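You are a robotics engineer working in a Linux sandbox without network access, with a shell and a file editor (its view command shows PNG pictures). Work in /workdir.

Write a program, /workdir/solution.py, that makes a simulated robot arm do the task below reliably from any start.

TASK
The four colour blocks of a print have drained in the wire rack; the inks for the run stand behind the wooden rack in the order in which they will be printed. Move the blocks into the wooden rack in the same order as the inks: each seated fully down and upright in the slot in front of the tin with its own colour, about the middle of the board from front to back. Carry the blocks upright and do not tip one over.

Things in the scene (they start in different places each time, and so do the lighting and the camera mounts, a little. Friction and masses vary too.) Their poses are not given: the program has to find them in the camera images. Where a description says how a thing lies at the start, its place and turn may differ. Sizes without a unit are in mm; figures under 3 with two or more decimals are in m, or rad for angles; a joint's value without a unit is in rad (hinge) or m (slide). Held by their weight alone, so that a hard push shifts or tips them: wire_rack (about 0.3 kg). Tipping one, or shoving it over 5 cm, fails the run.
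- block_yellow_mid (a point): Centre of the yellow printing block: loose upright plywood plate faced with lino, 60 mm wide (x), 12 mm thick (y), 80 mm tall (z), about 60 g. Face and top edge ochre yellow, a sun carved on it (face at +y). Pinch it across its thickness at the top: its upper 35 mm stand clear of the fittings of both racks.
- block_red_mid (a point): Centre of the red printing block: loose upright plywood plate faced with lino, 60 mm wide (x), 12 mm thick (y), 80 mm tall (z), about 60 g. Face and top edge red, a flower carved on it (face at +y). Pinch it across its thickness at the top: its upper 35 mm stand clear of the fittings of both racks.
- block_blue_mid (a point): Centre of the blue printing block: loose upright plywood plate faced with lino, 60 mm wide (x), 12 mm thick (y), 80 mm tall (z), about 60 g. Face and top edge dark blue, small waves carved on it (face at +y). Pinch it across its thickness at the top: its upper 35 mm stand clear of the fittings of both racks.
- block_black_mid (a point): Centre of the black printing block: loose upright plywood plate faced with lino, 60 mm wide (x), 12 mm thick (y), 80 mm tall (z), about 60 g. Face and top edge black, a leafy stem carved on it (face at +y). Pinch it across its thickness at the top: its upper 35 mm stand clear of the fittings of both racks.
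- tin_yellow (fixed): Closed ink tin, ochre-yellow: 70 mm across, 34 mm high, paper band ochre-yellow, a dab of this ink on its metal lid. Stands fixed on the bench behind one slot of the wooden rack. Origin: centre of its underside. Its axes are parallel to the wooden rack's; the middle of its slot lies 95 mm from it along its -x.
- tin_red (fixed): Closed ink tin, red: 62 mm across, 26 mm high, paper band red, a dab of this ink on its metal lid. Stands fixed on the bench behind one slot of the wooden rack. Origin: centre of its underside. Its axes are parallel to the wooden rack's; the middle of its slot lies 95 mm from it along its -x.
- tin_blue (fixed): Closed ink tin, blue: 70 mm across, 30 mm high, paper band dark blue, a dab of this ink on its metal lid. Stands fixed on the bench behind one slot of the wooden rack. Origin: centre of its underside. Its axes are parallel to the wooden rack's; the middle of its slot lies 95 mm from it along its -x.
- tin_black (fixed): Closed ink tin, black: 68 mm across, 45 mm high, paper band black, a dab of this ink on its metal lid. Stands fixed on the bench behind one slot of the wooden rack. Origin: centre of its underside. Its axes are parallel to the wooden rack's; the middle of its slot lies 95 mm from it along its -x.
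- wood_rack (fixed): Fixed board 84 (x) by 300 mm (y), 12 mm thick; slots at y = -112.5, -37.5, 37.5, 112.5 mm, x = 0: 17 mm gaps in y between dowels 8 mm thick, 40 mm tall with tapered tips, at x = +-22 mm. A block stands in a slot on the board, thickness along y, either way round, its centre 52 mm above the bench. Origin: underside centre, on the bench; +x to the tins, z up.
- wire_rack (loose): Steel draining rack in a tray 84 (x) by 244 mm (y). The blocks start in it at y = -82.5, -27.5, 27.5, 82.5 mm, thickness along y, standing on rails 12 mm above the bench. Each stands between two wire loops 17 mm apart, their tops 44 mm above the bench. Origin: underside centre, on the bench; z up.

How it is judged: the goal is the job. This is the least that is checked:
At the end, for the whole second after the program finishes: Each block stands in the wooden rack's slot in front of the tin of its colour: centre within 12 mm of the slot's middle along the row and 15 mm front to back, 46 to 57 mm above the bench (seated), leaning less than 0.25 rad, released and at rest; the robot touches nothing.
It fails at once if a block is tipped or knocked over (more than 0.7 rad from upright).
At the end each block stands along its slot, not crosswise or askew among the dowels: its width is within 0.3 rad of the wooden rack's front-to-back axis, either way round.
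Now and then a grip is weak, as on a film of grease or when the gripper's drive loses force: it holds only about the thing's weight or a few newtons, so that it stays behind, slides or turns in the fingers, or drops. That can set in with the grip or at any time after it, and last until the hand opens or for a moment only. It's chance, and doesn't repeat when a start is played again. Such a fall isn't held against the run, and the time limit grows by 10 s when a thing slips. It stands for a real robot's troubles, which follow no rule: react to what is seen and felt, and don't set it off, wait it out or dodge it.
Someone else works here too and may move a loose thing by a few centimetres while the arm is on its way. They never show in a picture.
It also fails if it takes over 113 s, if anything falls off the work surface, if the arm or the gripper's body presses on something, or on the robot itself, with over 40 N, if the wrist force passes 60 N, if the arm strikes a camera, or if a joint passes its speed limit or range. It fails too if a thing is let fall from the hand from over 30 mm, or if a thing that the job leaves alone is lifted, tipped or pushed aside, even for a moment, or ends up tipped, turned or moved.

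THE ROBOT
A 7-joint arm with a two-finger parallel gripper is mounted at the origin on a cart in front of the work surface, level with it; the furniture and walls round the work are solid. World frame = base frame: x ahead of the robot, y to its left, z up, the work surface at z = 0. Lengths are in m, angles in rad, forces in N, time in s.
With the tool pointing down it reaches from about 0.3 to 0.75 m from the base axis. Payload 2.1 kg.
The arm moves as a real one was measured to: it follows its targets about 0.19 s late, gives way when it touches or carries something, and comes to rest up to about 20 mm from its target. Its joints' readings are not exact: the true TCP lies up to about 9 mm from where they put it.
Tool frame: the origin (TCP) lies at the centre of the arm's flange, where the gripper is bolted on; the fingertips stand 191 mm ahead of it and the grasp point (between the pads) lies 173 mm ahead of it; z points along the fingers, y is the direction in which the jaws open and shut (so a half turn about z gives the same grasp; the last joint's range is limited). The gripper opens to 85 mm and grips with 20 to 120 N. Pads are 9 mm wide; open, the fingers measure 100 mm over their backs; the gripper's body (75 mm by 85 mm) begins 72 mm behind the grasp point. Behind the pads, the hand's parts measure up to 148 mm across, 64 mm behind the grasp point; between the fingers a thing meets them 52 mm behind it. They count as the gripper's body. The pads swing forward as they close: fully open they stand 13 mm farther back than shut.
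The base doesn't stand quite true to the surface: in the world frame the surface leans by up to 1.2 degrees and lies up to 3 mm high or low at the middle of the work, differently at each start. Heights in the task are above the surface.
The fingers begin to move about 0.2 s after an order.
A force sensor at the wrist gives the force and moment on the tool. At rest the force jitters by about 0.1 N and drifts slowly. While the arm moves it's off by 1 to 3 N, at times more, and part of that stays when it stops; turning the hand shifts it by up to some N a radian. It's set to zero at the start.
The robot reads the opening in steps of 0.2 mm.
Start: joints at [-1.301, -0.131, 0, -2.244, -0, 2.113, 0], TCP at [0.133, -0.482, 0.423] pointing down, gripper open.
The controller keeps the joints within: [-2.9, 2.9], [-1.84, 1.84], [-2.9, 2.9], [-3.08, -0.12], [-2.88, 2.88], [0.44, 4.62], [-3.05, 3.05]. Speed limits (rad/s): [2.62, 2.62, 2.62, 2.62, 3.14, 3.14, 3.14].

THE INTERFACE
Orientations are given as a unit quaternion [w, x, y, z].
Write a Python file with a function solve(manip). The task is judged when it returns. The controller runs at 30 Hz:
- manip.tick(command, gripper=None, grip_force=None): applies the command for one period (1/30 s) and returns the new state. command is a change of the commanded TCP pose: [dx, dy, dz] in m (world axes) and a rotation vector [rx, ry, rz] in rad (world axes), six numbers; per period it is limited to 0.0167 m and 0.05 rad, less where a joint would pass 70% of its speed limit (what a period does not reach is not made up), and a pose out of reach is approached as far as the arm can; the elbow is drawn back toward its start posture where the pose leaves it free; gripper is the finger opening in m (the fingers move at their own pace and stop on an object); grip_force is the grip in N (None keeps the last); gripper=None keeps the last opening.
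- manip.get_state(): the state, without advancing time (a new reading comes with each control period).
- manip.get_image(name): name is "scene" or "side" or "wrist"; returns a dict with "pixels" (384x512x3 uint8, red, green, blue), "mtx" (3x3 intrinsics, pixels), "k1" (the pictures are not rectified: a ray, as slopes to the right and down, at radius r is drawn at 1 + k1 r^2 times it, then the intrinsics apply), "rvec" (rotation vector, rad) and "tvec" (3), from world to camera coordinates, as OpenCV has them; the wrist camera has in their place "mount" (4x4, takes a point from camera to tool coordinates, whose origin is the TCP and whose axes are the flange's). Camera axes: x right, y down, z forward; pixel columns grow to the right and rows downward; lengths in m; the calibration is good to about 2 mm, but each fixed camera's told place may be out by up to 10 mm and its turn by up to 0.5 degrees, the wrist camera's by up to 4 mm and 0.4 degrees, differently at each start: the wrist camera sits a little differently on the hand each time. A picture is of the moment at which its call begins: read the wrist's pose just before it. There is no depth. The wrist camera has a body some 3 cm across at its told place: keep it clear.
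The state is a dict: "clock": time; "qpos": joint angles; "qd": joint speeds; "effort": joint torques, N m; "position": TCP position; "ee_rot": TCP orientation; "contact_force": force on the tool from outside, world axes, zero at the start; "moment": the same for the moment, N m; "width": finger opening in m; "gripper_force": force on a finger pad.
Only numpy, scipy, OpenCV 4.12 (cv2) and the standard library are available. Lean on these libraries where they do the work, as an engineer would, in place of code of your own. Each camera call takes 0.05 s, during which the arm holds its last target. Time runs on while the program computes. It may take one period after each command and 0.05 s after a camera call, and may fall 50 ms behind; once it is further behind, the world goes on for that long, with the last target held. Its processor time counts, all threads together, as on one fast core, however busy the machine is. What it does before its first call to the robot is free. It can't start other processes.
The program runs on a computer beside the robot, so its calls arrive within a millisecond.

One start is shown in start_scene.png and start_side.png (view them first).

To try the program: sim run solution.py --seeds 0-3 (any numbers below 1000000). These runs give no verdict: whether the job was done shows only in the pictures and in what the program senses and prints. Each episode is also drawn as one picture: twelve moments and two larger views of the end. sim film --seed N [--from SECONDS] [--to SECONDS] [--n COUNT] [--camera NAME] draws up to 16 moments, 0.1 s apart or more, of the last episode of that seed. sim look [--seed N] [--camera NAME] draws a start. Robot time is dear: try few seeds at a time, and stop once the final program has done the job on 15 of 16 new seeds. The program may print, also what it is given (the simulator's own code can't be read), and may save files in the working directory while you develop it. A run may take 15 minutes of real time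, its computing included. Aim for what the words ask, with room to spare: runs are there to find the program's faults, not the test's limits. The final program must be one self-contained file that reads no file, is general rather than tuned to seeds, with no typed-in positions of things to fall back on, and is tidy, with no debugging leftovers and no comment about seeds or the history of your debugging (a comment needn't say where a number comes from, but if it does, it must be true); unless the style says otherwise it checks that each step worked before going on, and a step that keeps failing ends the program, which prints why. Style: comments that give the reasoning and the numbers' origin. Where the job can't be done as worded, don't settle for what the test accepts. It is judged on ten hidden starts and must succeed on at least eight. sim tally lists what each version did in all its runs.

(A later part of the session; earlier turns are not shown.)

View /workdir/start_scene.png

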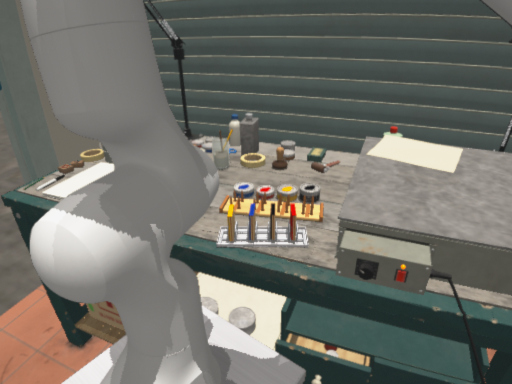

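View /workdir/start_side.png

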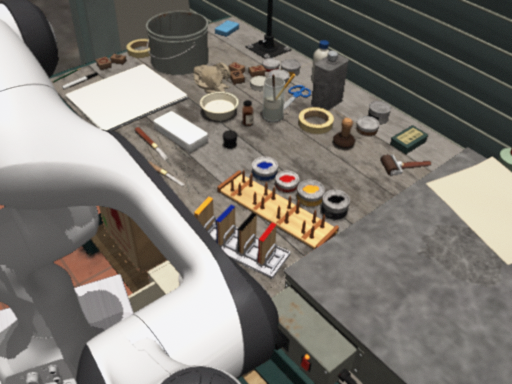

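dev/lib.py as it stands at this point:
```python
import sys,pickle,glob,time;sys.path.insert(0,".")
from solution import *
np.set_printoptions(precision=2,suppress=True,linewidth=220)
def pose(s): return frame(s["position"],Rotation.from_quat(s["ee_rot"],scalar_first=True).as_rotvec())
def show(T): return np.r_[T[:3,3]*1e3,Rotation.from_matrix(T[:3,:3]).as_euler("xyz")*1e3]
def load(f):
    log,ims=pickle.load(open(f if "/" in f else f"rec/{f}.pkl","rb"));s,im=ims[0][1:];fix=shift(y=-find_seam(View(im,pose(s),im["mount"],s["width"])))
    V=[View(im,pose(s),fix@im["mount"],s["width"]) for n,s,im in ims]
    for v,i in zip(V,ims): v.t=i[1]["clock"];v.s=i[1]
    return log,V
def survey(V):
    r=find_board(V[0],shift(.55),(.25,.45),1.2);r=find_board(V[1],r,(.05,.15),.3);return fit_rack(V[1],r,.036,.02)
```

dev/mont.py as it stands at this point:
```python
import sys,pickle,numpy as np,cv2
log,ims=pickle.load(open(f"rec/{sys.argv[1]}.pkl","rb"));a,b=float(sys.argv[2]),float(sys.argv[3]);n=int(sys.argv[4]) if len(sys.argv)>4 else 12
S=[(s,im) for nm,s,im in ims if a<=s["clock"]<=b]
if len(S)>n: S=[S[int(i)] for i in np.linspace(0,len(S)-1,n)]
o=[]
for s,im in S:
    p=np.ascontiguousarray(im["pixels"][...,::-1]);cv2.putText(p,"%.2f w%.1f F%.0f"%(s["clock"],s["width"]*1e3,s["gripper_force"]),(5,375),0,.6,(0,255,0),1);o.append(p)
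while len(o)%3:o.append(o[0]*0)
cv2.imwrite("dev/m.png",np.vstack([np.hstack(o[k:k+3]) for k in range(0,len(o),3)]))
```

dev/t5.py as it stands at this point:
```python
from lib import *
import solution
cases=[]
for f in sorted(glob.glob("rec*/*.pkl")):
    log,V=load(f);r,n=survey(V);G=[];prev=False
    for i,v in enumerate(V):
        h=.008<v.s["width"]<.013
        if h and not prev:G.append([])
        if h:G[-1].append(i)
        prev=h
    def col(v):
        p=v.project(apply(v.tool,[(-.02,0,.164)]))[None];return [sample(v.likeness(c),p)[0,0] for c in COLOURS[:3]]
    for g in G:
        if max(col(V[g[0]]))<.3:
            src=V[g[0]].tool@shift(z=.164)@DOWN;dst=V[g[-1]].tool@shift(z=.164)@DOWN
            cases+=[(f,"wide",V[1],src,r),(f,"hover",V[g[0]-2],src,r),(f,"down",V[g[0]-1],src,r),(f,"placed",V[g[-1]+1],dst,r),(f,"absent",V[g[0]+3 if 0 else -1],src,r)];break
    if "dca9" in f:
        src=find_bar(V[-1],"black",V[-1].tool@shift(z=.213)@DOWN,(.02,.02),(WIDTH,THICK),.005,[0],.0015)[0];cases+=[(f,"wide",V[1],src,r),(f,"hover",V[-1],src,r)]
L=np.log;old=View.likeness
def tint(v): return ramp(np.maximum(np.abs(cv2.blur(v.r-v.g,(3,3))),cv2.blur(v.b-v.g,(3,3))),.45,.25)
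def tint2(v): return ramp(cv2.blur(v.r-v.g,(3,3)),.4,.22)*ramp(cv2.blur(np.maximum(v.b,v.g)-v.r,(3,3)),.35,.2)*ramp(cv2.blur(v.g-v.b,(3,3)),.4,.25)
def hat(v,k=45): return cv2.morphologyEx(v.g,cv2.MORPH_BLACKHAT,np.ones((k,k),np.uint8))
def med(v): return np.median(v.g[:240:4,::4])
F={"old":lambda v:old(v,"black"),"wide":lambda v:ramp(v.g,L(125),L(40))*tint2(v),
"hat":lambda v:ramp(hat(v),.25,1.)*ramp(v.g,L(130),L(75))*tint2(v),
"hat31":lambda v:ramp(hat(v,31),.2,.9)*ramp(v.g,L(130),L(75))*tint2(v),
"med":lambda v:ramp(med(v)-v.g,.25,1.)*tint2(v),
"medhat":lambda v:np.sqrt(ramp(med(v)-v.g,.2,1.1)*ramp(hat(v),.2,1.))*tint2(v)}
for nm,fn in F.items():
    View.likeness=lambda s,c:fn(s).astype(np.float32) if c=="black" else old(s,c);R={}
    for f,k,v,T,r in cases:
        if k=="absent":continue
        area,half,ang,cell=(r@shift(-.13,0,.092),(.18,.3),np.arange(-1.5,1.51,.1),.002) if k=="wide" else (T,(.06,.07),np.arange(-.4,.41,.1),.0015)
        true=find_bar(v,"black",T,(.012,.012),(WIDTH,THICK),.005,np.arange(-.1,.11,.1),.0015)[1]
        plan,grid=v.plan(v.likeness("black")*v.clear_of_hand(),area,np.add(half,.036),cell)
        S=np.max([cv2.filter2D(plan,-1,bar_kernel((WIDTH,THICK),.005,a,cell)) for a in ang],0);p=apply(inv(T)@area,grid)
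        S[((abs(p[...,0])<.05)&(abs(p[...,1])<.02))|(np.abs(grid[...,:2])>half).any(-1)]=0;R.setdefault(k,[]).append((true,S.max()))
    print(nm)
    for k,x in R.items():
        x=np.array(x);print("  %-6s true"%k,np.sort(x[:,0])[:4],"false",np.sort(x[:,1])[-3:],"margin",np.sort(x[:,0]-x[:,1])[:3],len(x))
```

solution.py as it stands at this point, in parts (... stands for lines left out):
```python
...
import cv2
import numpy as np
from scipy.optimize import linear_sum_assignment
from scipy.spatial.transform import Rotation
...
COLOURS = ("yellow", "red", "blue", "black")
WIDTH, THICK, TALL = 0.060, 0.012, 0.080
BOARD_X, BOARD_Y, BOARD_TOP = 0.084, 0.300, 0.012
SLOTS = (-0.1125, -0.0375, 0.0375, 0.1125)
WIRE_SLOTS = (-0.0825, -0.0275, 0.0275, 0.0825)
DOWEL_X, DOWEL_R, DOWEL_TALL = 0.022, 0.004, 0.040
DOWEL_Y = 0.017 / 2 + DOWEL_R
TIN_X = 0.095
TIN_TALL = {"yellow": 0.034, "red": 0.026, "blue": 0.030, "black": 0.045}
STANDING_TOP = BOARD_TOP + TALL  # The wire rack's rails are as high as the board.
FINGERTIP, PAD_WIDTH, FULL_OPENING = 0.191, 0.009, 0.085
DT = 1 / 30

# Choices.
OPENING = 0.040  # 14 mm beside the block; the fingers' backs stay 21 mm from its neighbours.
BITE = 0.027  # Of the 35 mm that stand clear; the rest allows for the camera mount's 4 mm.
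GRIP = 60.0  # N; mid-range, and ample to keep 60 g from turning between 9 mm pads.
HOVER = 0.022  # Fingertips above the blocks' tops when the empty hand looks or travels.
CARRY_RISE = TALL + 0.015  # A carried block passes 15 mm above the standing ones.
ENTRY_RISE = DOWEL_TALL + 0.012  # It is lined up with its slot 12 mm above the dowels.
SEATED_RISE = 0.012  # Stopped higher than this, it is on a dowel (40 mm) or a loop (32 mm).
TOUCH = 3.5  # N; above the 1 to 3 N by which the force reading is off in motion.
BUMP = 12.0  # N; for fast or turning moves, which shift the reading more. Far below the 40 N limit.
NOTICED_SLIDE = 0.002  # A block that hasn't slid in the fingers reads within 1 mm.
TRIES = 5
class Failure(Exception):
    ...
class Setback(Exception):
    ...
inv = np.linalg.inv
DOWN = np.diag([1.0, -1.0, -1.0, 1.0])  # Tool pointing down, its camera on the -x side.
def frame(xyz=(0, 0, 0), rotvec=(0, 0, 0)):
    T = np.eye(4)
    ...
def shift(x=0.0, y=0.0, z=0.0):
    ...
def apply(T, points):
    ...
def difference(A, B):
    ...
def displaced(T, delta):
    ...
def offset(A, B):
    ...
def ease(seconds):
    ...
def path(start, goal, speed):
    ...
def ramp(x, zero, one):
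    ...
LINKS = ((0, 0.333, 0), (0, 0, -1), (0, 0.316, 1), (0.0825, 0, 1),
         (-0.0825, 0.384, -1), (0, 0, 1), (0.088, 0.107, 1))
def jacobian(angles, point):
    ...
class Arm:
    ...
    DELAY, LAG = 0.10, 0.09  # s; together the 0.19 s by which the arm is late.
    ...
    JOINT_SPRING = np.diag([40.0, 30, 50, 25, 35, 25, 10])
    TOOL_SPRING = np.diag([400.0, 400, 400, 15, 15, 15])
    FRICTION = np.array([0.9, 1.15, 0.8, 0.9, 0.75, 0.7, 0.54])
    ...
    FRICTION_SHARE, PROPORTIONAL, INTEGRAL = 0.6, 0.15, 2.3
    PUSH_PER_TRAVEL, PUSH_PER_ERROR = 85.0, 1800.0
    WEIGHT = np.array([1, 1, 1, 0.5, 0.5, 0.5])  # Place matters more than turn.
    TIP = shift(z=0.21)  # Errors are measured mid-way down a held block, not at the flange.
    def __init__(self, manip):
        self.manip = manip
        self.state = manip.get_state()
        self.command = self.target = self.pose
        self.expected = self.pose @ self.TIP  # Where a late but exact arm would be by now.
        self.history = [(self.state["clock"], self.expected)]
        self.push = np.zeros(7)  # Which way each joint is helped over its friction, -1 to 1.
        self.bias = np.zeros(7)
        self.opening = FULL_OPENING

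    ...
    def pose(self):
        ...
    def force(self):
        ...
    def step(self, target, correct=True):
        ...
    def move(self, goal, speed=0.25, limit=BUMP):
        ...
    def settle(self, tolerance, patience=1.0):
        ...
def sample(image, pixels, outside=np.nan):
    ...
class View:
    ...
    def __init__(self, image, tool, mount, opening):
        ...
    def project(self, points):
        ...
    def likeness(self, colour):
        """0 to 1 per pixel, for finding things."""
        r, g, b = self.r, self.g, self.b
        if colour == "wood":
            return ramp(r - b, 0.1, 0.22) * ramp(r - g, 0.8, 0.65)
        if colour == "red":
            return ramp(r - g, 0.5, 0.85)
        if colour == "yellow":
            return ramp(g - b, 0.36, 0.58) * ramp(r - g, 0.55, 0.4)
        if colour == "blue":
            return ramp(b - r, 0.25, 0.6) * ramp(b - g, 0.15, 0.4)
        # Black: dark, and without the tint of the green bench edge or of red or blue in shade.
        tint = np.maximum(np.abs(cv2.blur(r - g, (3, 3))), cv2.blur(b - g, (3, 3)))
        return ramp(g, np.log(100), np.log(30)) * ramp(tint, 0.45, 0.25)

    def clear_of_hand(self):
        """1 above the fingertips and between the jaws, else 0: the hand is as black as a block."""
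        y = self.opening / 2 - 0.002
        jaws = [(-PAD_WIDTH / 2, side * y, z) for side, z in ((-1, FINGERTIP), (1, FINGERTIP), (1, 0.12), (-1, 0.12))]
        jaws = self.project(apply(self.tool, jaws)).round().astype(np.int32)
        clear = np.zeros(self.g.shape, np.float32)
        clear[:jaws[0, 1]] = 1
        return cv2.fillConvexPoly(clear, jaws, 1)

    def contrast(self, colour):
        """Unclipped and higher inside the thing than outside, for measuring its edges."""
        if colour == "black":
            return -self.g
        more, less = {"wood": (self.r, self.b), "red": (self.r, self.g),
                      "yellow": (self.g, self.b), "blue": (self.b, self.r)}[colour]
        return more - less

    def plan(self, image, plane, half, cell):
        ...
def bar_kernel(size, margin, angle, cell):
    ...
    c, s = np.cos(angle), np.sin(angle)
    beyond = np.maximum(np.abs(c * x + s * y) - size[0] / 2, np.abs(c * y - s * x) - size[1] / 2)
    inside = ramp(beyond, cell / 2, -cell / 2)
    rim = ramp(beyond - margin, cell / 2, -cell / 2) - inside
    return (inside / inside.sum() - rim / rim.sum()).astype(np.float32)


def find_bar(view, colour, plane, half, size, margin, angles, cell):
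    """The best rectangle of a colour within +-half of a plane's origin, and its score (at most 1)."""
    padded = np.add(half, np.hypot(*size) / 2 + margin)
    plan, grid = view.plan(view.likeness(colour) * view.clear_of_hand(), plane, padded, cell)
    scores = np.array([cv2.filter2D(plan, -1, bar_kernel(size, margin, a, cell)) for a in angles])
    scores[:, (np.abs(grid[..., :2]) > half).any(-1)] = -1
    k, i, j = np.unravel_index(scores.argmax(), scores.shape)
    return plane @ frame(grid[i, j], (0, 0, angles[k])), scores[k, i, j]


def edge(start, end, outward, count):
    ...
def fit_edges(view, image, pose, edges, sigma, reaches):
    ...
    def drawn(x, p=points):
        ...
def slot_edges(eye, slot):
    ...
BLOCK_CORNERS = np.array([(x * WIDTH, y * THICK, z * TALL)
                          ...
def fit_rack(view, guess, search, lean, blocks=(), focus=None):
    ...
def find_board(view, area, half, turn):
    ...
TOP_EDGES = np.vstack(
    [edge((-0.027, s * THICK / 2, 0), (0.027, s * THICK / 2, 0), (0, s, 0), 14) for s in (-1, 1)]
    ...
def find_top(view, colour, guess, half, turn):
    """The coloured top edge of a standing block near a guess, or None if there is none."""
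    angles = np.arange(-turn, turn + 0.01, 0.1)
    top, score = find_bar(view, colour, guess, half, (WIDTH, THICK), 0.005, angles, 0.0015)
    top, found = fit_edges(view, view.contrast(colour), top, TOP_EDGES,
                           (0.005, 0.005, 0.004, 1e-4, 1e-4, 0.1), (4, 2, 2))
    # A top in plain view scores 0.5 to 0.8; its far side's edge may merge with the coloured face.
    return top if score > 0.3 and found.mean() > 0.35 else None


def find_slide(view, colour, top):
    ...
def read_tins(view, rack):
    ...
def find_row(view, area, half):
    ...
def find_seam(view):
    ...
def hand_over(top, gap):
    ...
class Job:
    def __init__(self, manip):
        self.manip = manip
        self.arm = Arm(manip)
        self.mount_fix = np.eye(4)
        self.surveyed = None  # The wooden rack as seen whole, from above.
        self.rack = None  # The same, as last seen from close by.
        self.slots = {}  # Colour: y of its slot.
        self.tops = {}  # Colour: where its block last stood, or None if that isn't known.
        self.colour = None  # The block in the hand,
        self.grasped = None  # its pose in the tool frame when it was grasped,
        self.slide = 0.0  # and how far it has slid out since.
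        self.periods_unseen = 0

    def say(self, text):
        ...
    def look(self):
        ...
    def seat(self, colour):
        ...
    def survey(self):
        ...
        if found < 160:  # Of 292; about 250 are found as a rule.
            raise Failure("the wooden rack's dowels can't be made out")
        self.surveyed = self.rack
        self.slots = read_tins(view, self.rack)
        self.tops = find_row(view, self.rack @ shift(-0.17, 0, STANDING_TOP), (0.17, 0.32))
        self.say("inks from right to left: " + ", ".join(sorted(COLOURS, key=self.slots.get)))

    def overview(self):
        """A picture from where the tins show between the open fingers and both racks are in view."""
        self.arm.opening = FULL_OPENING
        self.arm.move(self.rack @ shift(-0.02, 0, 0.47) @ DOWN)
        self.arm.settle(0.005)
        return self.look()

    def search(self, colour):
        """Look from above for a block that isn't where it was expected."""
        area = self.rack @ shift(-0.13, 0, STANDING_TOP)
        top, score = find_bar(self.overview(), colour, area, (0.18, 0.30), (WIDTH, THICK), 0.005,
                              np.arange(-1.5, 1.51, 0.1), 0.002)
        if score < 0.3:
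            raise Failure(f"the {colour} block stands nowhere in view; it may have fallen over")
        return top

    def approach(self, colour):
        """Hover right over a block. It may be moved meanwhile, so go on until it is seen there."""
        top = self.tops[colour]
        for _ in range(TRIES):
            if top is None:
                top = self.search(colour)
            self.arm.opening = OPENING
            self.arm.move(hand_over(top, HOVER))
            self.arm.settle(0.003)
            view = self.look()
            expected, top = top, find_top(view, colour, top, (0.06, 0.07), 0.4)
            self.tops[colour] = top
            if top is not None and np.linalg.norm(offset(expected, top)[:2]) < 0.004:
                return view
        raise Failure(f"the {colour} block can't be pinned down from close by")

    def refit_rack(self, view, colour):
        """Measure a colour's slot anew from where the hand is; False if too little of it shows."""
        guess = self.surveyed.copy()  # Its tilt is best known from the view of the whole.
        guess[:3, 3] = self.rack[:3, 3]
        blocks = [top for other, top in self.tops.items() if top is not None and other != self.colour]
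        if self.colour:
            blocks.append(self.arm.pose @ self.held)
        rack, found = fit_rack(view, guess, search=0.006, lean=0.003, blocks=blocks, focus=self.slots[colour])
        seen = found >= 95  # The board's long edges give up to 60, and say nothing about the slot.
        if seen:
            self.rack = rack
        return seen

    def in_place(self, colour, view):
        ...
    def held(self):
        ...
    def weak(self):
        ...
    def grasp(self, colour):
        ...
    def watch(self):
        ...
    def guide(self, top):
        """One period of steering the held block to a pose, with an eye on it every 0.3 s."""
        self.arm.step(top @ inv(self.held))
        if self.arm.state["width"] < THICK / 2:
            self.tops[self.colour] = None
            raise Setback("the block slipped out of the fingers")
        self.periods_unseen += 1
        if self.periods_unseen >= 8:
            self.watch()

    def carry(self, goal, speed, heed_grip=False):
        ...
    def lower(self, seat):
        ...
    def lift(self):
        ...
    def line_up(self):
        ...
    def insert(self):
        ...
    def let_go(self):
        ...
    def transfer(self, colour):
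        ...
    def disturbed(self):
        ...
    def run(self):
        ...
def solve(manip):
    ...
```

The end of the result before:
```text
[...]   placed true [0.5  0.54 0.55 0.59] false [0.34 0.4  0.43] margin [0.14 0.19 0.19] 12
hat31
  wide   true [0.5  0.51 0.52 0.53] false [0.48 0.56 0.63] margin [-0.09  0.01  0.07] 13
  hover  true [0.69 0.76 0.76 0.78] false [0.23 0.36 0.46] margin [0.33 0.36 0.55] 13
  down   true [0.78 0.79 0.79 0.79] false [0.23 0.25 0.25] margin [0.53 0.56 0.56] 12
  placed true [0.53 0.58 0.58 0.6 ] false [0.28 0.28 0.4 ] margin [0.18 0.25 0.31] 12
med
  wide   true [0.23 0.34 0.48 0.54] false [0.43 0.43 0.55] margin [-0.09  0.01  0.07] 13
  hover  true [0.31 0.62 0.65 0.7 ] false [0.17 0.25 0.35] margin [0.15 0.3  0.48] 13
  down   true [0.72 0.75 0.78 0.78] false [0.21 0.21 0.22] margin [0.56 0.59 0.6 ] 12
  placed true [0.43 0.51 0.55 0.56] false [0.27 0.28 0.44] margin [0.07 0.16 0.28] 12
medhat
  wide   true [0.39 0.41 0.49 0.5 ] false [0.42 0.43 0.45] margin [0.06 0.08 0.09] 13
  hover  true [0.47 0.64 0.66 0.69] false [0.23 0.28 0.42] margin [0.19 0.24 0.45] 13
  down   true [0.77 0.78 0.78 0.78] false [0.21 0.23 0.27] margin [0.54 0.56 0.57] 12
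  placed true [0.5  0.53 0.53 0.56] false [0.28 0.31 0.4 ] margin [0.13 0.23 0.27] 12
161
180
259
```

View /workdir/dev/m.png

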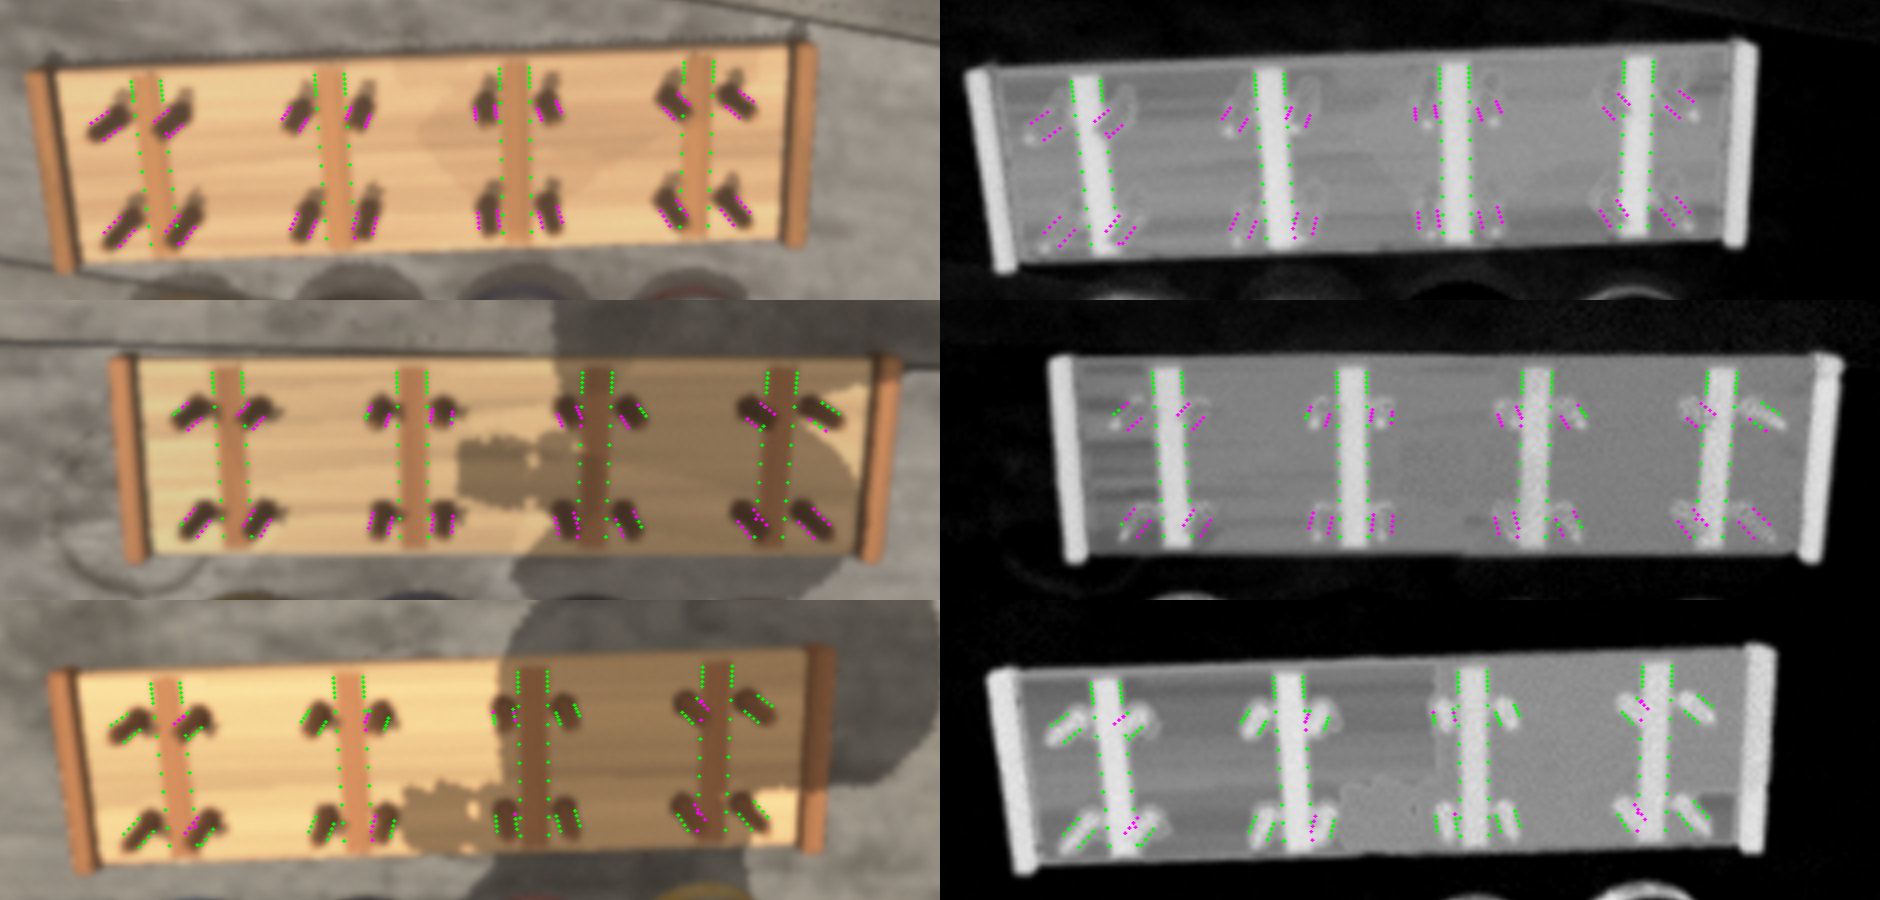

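```bash
cd /workdir; python3 - <<'E'
s=open("solution.py").read()
def rep(a,b):
    global s
    assert s.count(a)==1,a
    s=s.replace(a,b)
a=s.index("        # Black: dark, and without");b=s.index("    def clear_of_hand")
s=s[:a]+'''        # Black in bright haze is as light as the bench in shade, so judge it against what lies
        # round it (a top is up to 22 pixels across), and rule out dark things with a tint.
        r, g, b = (cv2.blur(channel, (3, 3)) for channel in (r, g, b))
        plain = ramp(r - g, 0.4, 0.22) * ramp(g - b, 0.4, 0.25) * ramp(np.maximum(g, b) - r, 0.35, 0.2)
        return ramp(self.darkness(31), 0.2, 0.9) * ramp(self.g, np.log(130), np.log(75)) * plain

    def darkness(self, size):
        """How much darker than its surroundings a thing under size pixels across is."""
        return cv2.morphologyEx(self.g, cv2.MORPH_BLACKHAT, np.ones((size, size), np.uint8))

'''+s[b:]
rep('''        more, less = {"wood": (self.r, self.b), "red": (self.r, self.g),
                      "yellow": (self.g, self.b), "blue": (self.b, self.r)}[colour]
''','''        if colour == "wood":  # Dowels are browner than the board; in haze they are only darker.
            return self.r - self.b + 0.2 * self.darkness(15)
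        more, less = {"red": (self.r, self.g), "yellow": (self.g, self.b), "blue": (self.b, self.r)}[colour]
''')
rep('''def find_bar(view, colour, plane, half, size, margin, angles, cell):
    """The best rectangle of a colour within +-half of a plane's origin, and its score (at most 1)."""
''','''def find_bar(view, colour, plane, half, size, margin, angles, cell, pull=0.0):
    """The best rectangle of a colour within +-half of a plane's origin, and its score (at most 1).

    In choosing, each metre from the origin costs a candidate `pull` of its score.
    """
''')
rep("np.unravel_index(scores.argmax(), scores.shape)\n    return plane","np.unravel_index((scores - pull * np.linalg.norm(grid, axis=-1)).argmax(), scores.shape)\n    return plane")
rep("0.005, angles, 0.0015)","0.005, angles, 0.0015, pull=2.0)")
rep("score > 0.3 and found","score > 0.35 and found")
rep('''        self.tops = {}  # Colour: where its block last stood, or None if that isn't known.
''','''        self.tops = {}  # Colour: where its block was last known to be.
        self.lost = False  # Whether the block being worked on has to be sought from above.
''')
a=s.index("    def overview");b=s.index("    def refit_rack")
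s=s[:a]+'''    def overview(self):
        """A picture from where both racks and the tins are in view."""
        self.arm.opening = 0.055  # Puts the fingertips between the tins in the picture, not on them.
        self.arm.move(self.rack @ shift(z=0.48) @ DOWN)
        self.arm.settle(0.008)
        return self.look()

    def search(self, colour):
        """Look from above for a block that isn't where it was last known to be."""
        top, score = find_bar(self.overview(), colour, self.tops[colour], (0.15, 0.15), (WIDTH, THICK),
                              0.005, np.arange(-1.5, 1.51, 0.1), 0.002, pull=2.0)
        if score < 0.3:
            raise Failure(f"the {colour} block stands nowhere in view; it may have fallen over")
        return top

    def approach(self, colour):
        """Hover right over a block. It may be moved meanwhile, so go on until it is seen there."""
        for _ in range(TRIES):
            expected = self.search(colour) if self.lost else self.tops[colour]
            self.arm.opening = OPENING
            self.arm.move(hand_over(expected, HOVER))
            self.arm.settle(0.003)
            view = self.look()
            top = find_top(view, colour, expected, (0.06, 0.07), 0.4)
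            self.lost = top is None
            if not self.lost:
                self.tops[colour] = top
                distance = np.linalg.norm(offset(expected, top)[:2])
                if distance < 0.004:
                    return view
                if distance > 0.02:  # More than the arm's error explains.
                    self.say(f"{colour} is {distance * 1e3:.0f} mm from where it was seen before")
        raise Failure(f"the {colour} block can't be pinned down from close by")

'''+s[b:]
rep("if top is not None and other != self.colour]","if other != self.colour]")
rep('''            self.tops[self.colour] = None
''','''            fell_from = self.arm.pose @ self.held
            self.tops[self.colour] = fell_from @ shift(z=STANDING_TOP - offset(self.rack, fell_from)[2])
            self.lost = True
''')
rep("FINGERTIP, PAD_WIDTH, FULL_OPENING = 0.191, 0.009, 0.085","FINGERTIP, PAD_WIDTH = 0.191, 0.009")
rep("self.opening = FULL_OPENING\n","self.opening = self.state[\"width\"]\n")
open("solution.py","w").write(s)
E
cat > dev/t7.py <<'E'
from lib import *
for f in sorted(glob.glob("rec*/*.pkl")):
    log,V=load(f);r,n=survey(V)
    sc=np.array([[V[1].plan(V[1].likeness(c),r@shift(TIN_X,y,TIN_TALL[c]),(.008,.008),.002)[0].mean() for y in SLOTS] for c in COLOURS])
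    print(f,show(r),n,sc.max(1),np.sort(sc,1)[:,2])
    w=[(l["clock"],l["gripper_force"]) for l in log if .008<l["width"]<.0125 and 0<l["gripper_force"]<45]
    w=[x for i,x in enumerate(w[:-2]) if w[i+2][0]-x[0]<.2]
    if w: print("     weak %.2f-%.2f min %.1f"%(w[0][0],w[-1][0],min(x[1] for x in w)))
E
python3 dev/t7.py; python3 dev/mont.py a45ce51a 19.5 24 12; python3 - <<'E'
import pickle
log,ims=pickle.load(open("/workdir/rec/dc2d8a81.pkl","rb"))
for l in log:
    if 27.9<l["clock"]<29.4: print("%.2f F%.1f w%.1f z%.1f fz%.1f"%(l["clock"],l["gripper_force"],l["width"]*1e3,l["position"][2]*1e3,l["contact_force"][2]),end=" | ")
E
```

View /workdir/dev/m.png

```text
rec/04014072.pkl [605.11 203.77   3.83  -2.51  -0.02 331.89] 271 [0.93 1.   0.54 1.  ] [0.   0.   0.   0.35]
rec/0b7bda06.pkl [582.1  300.34   6.38  -6.7   -0.07 480.2 ] 275 [0.32 1.   1.   1.  ] [0.   0.   0.   0.48]
rec/6b304d7e.pkl [598.81 209.59   3.9  -11.21  -0.1  481.38] 255 [0.66 1.   1.   1.  ] [0.   0.   0.   0.08]
rec/8cef4ec4.pkl [561.21 219.66   1.87 -11.33   0.01 301.72] 279 [1.   1.   1.   0.91] [0. 0. 0. 0.]
rec/a45ce51a.pkl [555.61 266.84   9.76 -25.76  -0.19 335.48] 279 [1.   1.   1.   0.86] [0. 0. 0. 0.]
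     weak 21.60-21.60 min 15.7
rec/dc2d8a81.pkl [583.35 162.5    5.38  -4.28   0.01 355.04] 258 [1.   1.   0.73 1.  ] [0.   0.   0.   0.03]
     weak 28.18-29.10 min 9.1
rec/dca9814c.pkl [525.81 338.75   6.85   0.43  -0.   302.94] 259 [1.   0.74 1.   1.  ] [0.  0.  0.  0.3]
rec/ec8407a8.pkl [528.58 296.52   4.39 -24.44   0.02 501.32] 264 [0.97 0.79 0.95 1.  ] [0.  0.  0.  0.3]
rec_old/321585c3.pkl [594.62 190.84   3.99  -9.08   0.08 317.52] 271 [1. 1. 1. 1.] [0.  0.  0.  0.1]
rec_old/53560522.pkl [595.63 179.35   1.73  -0.38   0.   358.73] 285 [1. 1. 1. 1.] [0.   0.   0.   0.16]
rec_old/555d2091.pkl [598.9  160.24   2.15  -7.42   0.04 311.08] 285 [1. 1. 1. 1.] [0. 0. 0. 0.]
rec_old/8c3d0670.pkl [566.66 240.75   5.43 -13.7   -0.1  435.58] 279 [1. 1. 1. 1.] [0.   0.   0.   0.03]
rec_old/93838152.pkl [614.25 181.13   3.83 -11.61   0.12 521.48] 267 [0.98 1.   1.   0.98] [0.   0.   0.   0.04]
     weak 58.23-67.57 min 11.6
rec_old/a264ace9.pkl [593.54 206.67   7.87  -4.67   0.   351.52] 282 [1. 1. 1. 1.] [0. 0. 0. 0.]
     weak 23.34-44.61 min 1.7
rec_old/df7dccad.pkl [589.08 219.5    9.34  -5.66  -0.04 385.15] 285 [1. 1. 1. 1.] [0. 0. 0. 0.]
27.93 F59.3 w9.5 z262.9 fz0.1 | 28.02 F59.2 w9.5 z263.2 fz-0.4 | 28.05 F59.2 w9.5 z263.2 fz-0.4 | 28.08 F59.2 w9.5 z263.2 fz-0.3 | 28.12 F59.3 w9.5 z263.2 fz-0.5 | 28.15 F50.4 w10.0 z263.3 fz-0.6 | 28.18 F17.4 w11.3 z263.5 fz-1.0 | 28.22 F9.3 w11.6 z263.9 fz-1.0 | 28.25 F9.3 w11.6 z264.8 fz-1.2 | 28.33 F9.3 w11.6 z266.9 fz0.4 | 28.37 F9.3 w11.6 z266.8 fz-0.7 | 28.40 F9.3 w11.6 z266.4 fz-0.3 | 28.43 F9.3 w11.6 z265.9 fz-0.2 | 28.47 F9.3 w11.6 z265.4 fz-0.3 | 28.50 F9.3 w11.6 z264.7 fz-0.5 | 28.53 F9.3 w11.6 z263.8 fz0.3 | 28.57 F9.3 w11.6 z262.9 fz0.3 | 28.65 F9.3 w11.6 z261.0 fz1.1 | 28.68 F9.2 w11.6 z260.3 fz1.0 | 28.72 F9.2 w11.6 z259.8 fz0.9 | 28.75 F9.2 w11.6 z259.3 fz0.9 | 28.78 F9.2 w11.6 z258.8 fz0.5 | 28.82 F9.2 w11.6 z258.4 fz0.7 | 28.85 F9.2 w11.6 z257.9 fz1.4 | 28.88 F9.2 w11.6 z257.3 fz1.1 | 28.97 F9.2 w11.6 z255.7 fz0.9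 | 29.00 F9.2 w11.6 z255.0 fz1.0 | 29.03 F9.2 w11.8 z254.5 fz0.7 | 29.07 F9.1 w11.8 z254.4 fz0.2 | 29.10 F9.1 w11.8 z254.4 fz0.2 | 29.13 F9.1 w11.8 z254.4 fz0.2 | 29.17 F9.1 w11.8 z254.4 fz0.3 | 29.20 F0.0 w15.3 z254.3 fz0.2 | 29.23 F0.0 w20.1 z254.3 fz0.1 | 29.27 F0.0 w25.1 z254.4 fz-0.0 | 29.30 F0.0 w30.0 z254.4 fz-0.1 | 29.33 F0.0 w35.2 z254.3 fz-0.3 | 29.37 F0.0 w39.3 z254.4 fz-0.1 |
```

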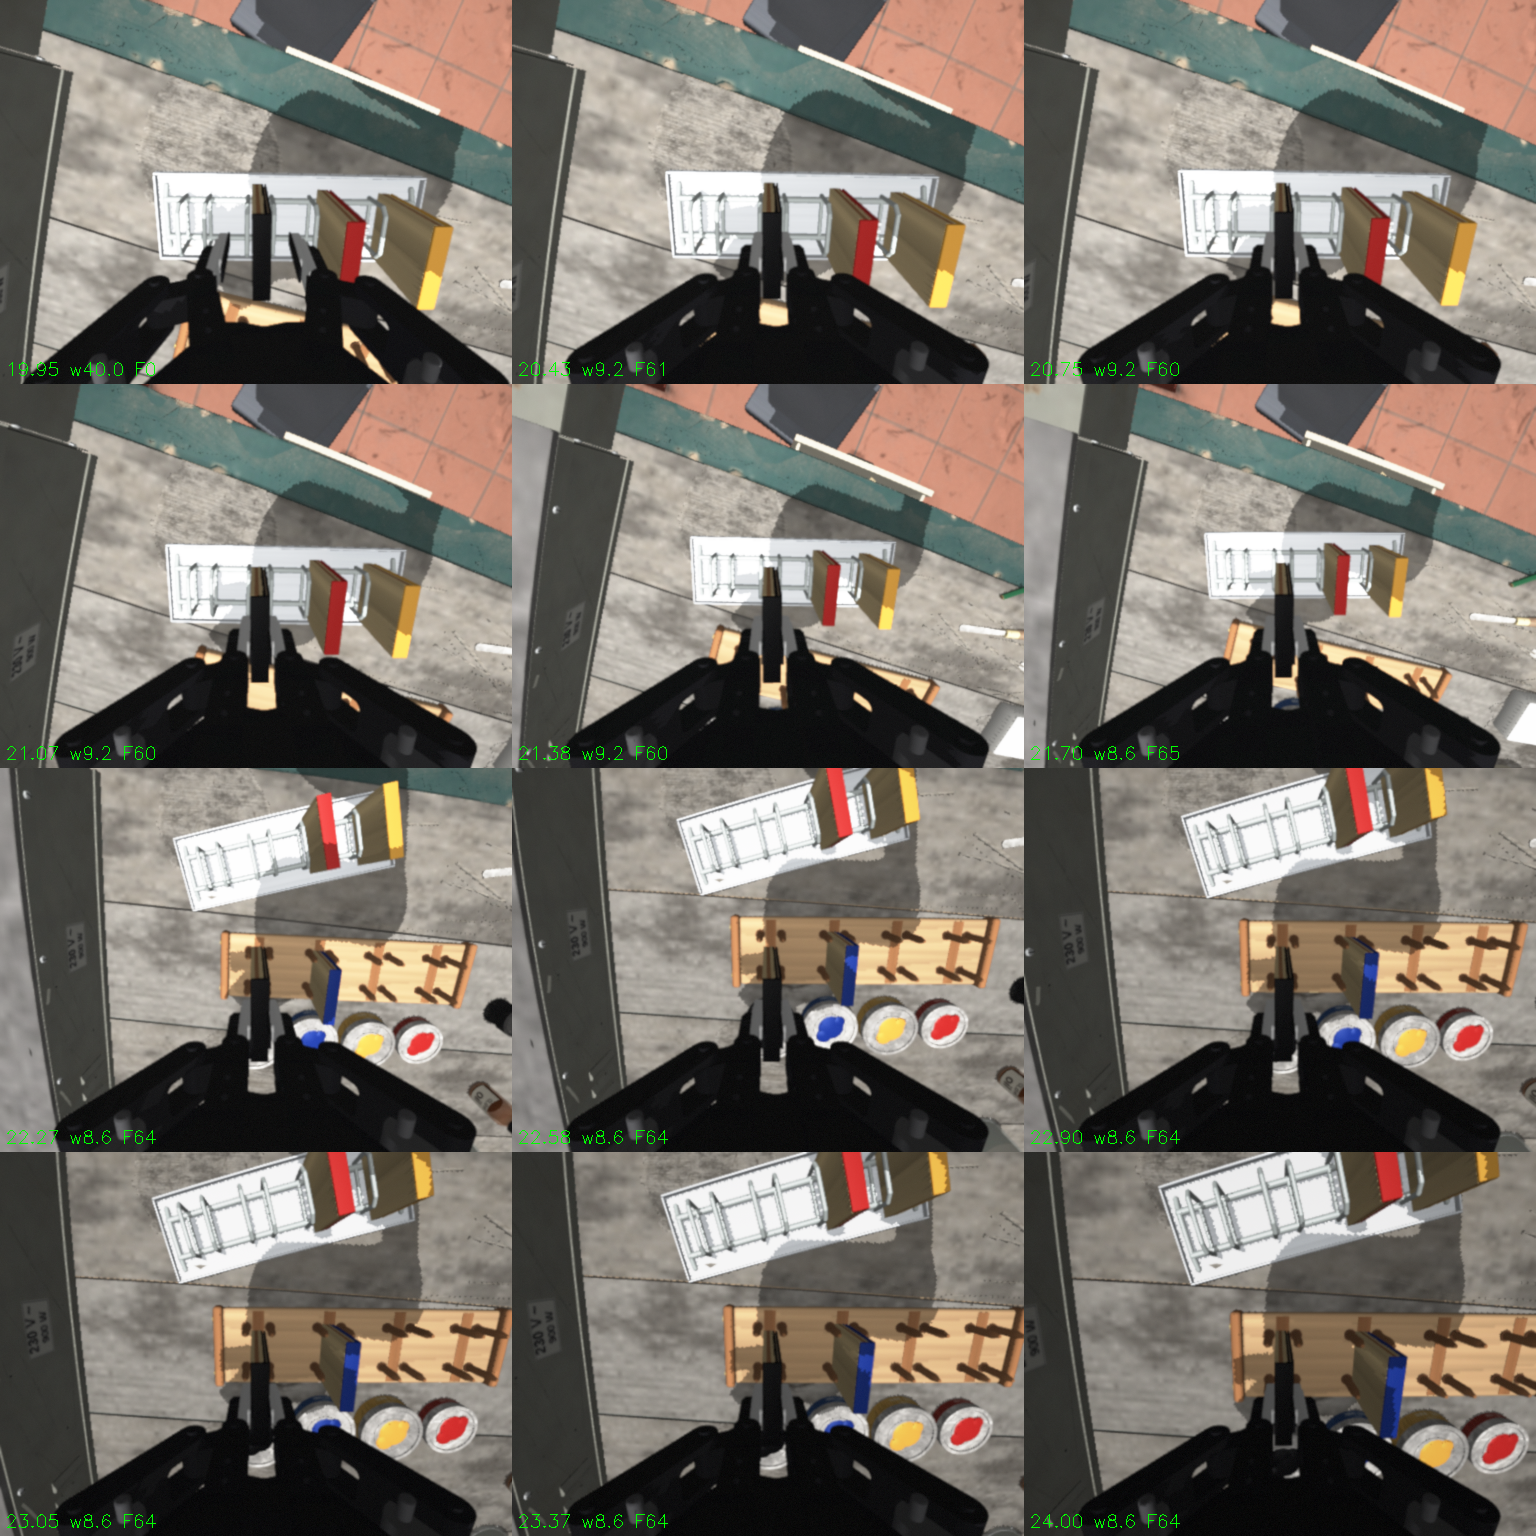

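```bash
cd /workdir; python3 - <<'E'
s=open("solution.py").read()
a='''        if self.arm.state["width"] < THICK / 2:
'''
assert a in s
s=s.replace(a,'''        if self.arm.state["width"] < 0.003:  # Empty fingers read 0; on a block, 8 mm or more.
''')
open("solution.py","w").write(s)
E
cat solution.py dev/rec.py > dev/run.py; sim run dev/run.py --seeds 8,9,15-24 | grep -v -E "printed|drawn|inks from"
```

```text
seed 8: ran (44.23 s, 0.34 s of it while the program computed)
  peaks (forces smoothed over 0.04 s; joint_speed as a share of its limit): {'wrist_N': 12.19, 'joint_speed': 0.39}
      16.7 s  blue stands +2.7 mm along its slot, -1.3 mm across, -1.2 mm high, turned +0.00 rad
      27.2 s  black stands -16.8 mm along its slot, -1.2 mm across, -1.6 mm high, turned +0.01 rad
      29.4 s  black has slid +2 mm in the fingers
      29.9 s  black: the grip went weak, so the block was set back
      31.6 s  black stands -22.6 mm along its slot, -2.0 mm across, -4.1 mm high, turned +0.03 rad
      39.4 s  black is 49 mm from where it was seen before
      40.3 s  black is 28 mm from where it was seen before
      41.9 s  black is 39 mm from where it was seen before
      42.9 s  black is 29 mm from where it was seen before
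      42.9 s  stopped: the black block can't be pinned down from close by
    rec 0b7bda06
seed 9: ran (26.89 s, 0.38 s of it while the program computed)
  peaks (forces smoothed over 0.04 s; joint_speed as a share of its limit): {'wrist_N': 2.81, 'joint_speed': 0.32}
      17.0 s  red: the grip went weak, so the block was set back
      25.5 s  stopped: the red block can't be pinned down from close by
    rec 6b304d7e
seed 15: ran (54.34 s, 0.46 s of it while the program computed)
  peaks (forces smoothed over 0.04 s; joint_speed as a share of its limit): {'wrist_N': 3.51, 'joint_speed': 0.37}
      17.0 s  red stands +2.8 mm along its slot, -1.7 mm across, +2.2 mm high, turned -0.00 rad
      27.0 s  black stands +2.8 mm along its slot, -1.6 mm across, +2.0 mm high, turned +0.00 rad
      36.6 s  blue stands +2.7 mm along its slot, -1.5 mm across, +1.3 mm high, turned -0.00 rad
      41.7 s  yellow has slid -9 mm in the fingers
      41.8 s  yellow: the grip went weak, so the block was set back
      51.5 s  yellow stands +2.8 mm along its slot, -0.8 mm across, +3.1 mm high, turned +0.01 rad
      52.9 s  all four blocks stand in front of their inks
    rec dca9814c
seed 16: ran (28.9 s, 0.37 s of it while the program computed)
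  peaks (forces smoothed over 0.04 s; joint_speed as a share of its limit): {'wrist_N': 3.96, 'joint_speed': 0.41}
      16.7 s  black stands +1.5 mm along its slot, -1.3 mm across, +2.4 mm high, turned +0.00 rad
      27.6 s  stopped: the yellow block can't be pinned down from close by
    rec 03521fa6
seed 17: ran (57.83 s, 0.52 s of it while the program computed)
  peaks (forces smoothed over 0.04 s; joint_speed as a share of its limit): {'wrist_N': 4.97, 'joint_speed': 0.35}
      15.7 s  yellow stands +2.6 mm along its slot, -1.6 mm across, +3.4 mm high, turned +0.01 rad
      20.6 s  red: the grip went weak, so the block was set back
      29.9 s  red stands +2.0 mm along its slot, -0.6 mm across, +1.2 mm high, turned +0.01 rad
      34.7 s  black has slid -4 mm in the fingers
      34.8 s  black: the grip went weak, so the block was set back
      44.8 s  black stands +2.1 mm along its slot, -0.8 mm across, +0.9 mm high, turned +0.00 rad
      55.1 s  blue stands +2.5 mm along its slot, +0.6 mm across, +1.7 mm high, turned -0.01 rad
      56.4 s  all four blocks stand in front of their inks
    rec 5d20c788
seed 18: ran (49.72 s, 0.43 s of it while the program computed)
  peaks (forces smoothed over 0.04 s; joint_speed as a share of its limit): {'wrist_N': 4.5, 'joint_speed': 0.37}
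      16.4 s  blue stands +2.2 mm along its slot, -1.1 mm across, +0.6 mm high, turned -0.00 rad
      26.0 s  yellow stands +2.1 mm along its slot, -1.6 mm across, +2.2 mm high, turned +0.00 rad
      36.8 s  black stands +0.9 mm along its slot, -1.5 mm across, +1.1 mm high, turned +0.00 rad
      47.1 s  red stands +2.8 mm along its slot, -1.0 mm across, +0.9 mm high, turned -0.00 rad
      48.3 s  all four blocks stand in front of their inks
    rec 48fd7235
seed 19: ran (48.64 s, 0.42 s of it while the program computed)
  peaks (forces smoothed over 0.04 s; joint_speed as a share of its limit): {'wrist_N': 4.01, 'joint_speed': 0.39}
      16.5 s  red stands +2.5 mm along its slot, -1.0 mm across, +1.4 mm high, turned -0.00 rad
      26.9 s  yellow stands +1.5 mm along its slot, -1.2 mm across, +2.2 mm high, turned +0.00 rad
      36.8 s  black stands +1.6 mm along its slot, -1.0 mm across, +1.7 mm high, turned -0.00 rad
      45.9 s  blue stands +3.2 mm along its slot, +0.2 mm across, +1.2 mm high, turned -0.00 rad
      47.2 s  all four blocks stand in front of their inks
    rec c7004594
seed 20: ran (55.91 s, 0.53 s of it while the program computed)
  peaks (forces smoothed over 0.04 s; joint_speed as a share of its limit): {'wrist_N': 5.68, 'joint_speed': 0.38}
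      16.7 s  red stands +2.1 mm along its slot, -1.4 mm across, -0.0 mm high, turned +0.00 rad
      26.6 s  black stands +1.6 mm along its slot, -0.7 mm across, +1.7 mm high, turned -0.00 rad
      36.5 s  yellow stands +2.7 mm along its slot, -2.0 mm across, +0.4 mm high, turned +0.00 rad
      40.9 s  blue: the block slipped out of the fingers
      53.2 s  blue stands +1.0 mm along its slot, -0.4 mm across, +0.4 mm high, turned +0.00 rad
      54.4 s  all four blocks stand in front of their inks
    rec 81455453
seed 21: ran (50.64 s, 0.42 s of it while the program computed)
  peaks (forces smoothed over 0.04 s; joint_speed as a share of its limit): {'wrist_N': 8.92, 'joint_speed': 0.33}
      17.3 s  red stands +1.9 mm along its slot, +0.3 mm across, -0.5 mm high, turned +0.00 rad
      27.7 s  blue stands +1.6 mm along its slot, -0.4 mm across, +0.1 mm high, turned -0.01 rad
      37.6 s  black stands -0.4 mm along its slot, +0.1 mm across, +4.5 mm high, turned -0.01 rad
      48.0 s  yellow stands +1.4 mm along its slot, -0.4 mm across, +0.9 mm high, turned -0.00 rad
      49.2 s  all four blocks stand in front of their inks
    rec 3a2cad12
seed 22: ran (54.08 s, 0.42 s of it while the program computed)
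  peaks (forces smoothed over 0.04 s; joint_speed as a share of its limit): {'wrist_N': 8.51, 'joint_speed': 0.34}
      17.0 s  yellow stands +2.5 mm along its slot, +0.4 mm across, +0.1 mm high, turned -0.01 rad
      26.4 s  black stands +0.6 mm along its slot, -0.5 mm across, +2.7 mm high, turned -0.00 rad
      31.4 s  blue: the grip went weak, so the block was set back
      41.2 s  blue stands +1.4 mm along its slot, +0.1 mm across, +0.9 mm high, turned -0.00 rad
      51.4 s  red stands +2.0 mm along its slot, +0.2 mm across, -1.0 mm high, turned +0.00 rad
      52.7 s  all four blocks stand in front of their inks
    rec f97cd201
seed 23: ran (48.53 s, 0.34 s of it while the program computed)
  peaks (forces smoothed over 0.04 s; joint_speed as a share of its limit): {'wrist_N': 3.73, 'joint_speed': 0.36}
      16.9 s  black stands +1.6 mm along its slot, -0.6 mm across, +1.8 mm high, turned -0.00 rad
      26.9 s  yellow stands +2.3 mm along its slot, -1.0 mm across, +1.2 mm high, turned +0.00 rad
      36.3 s  red stands +2.7 mm along its slot, -0.2 mm across, +0.3 mm high, turned -0.00 rad
      46.0 s  blue stands +2.5 mm along its slot, +0.5 mm across, -0.6 mm high, turned -0.01 rad
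      47.2 s  all four blocks stand in front of their inks
    rec 33056b6c
seed 24: ran (51.98 s, 0.42 s of it while the program computed)
  peaks (forces smoothed over 0.04 s; joint_speed as a share of its limit): {'wrist_N': 4.65, 'joint_speed': 0.33}
      15.8 s  blue stands +2.1 mm along its slot, -0.9 mm across, +0.5 mm high, turned +0.00 rad
      25.2 s  red stands +2.1 mm along its slot, -1.6 mm across, +0.4 mm high, turned +0.01 rad
      30.0 s  yellow: the grip went weak, so the block was set back
      39.5 s  yellow stands +3.4 mm along its slot, -0.3 mm across, +1.1 mm high, turned +0.01 rad
      49.2 s  black stands +1.7 mm along its slot, -1.1 mm across, +1.8 mm high, turned +0.01 rad
      50.6 s  all four blocks stand in front of their inks
    rec 1c1f0e38
12 run
```

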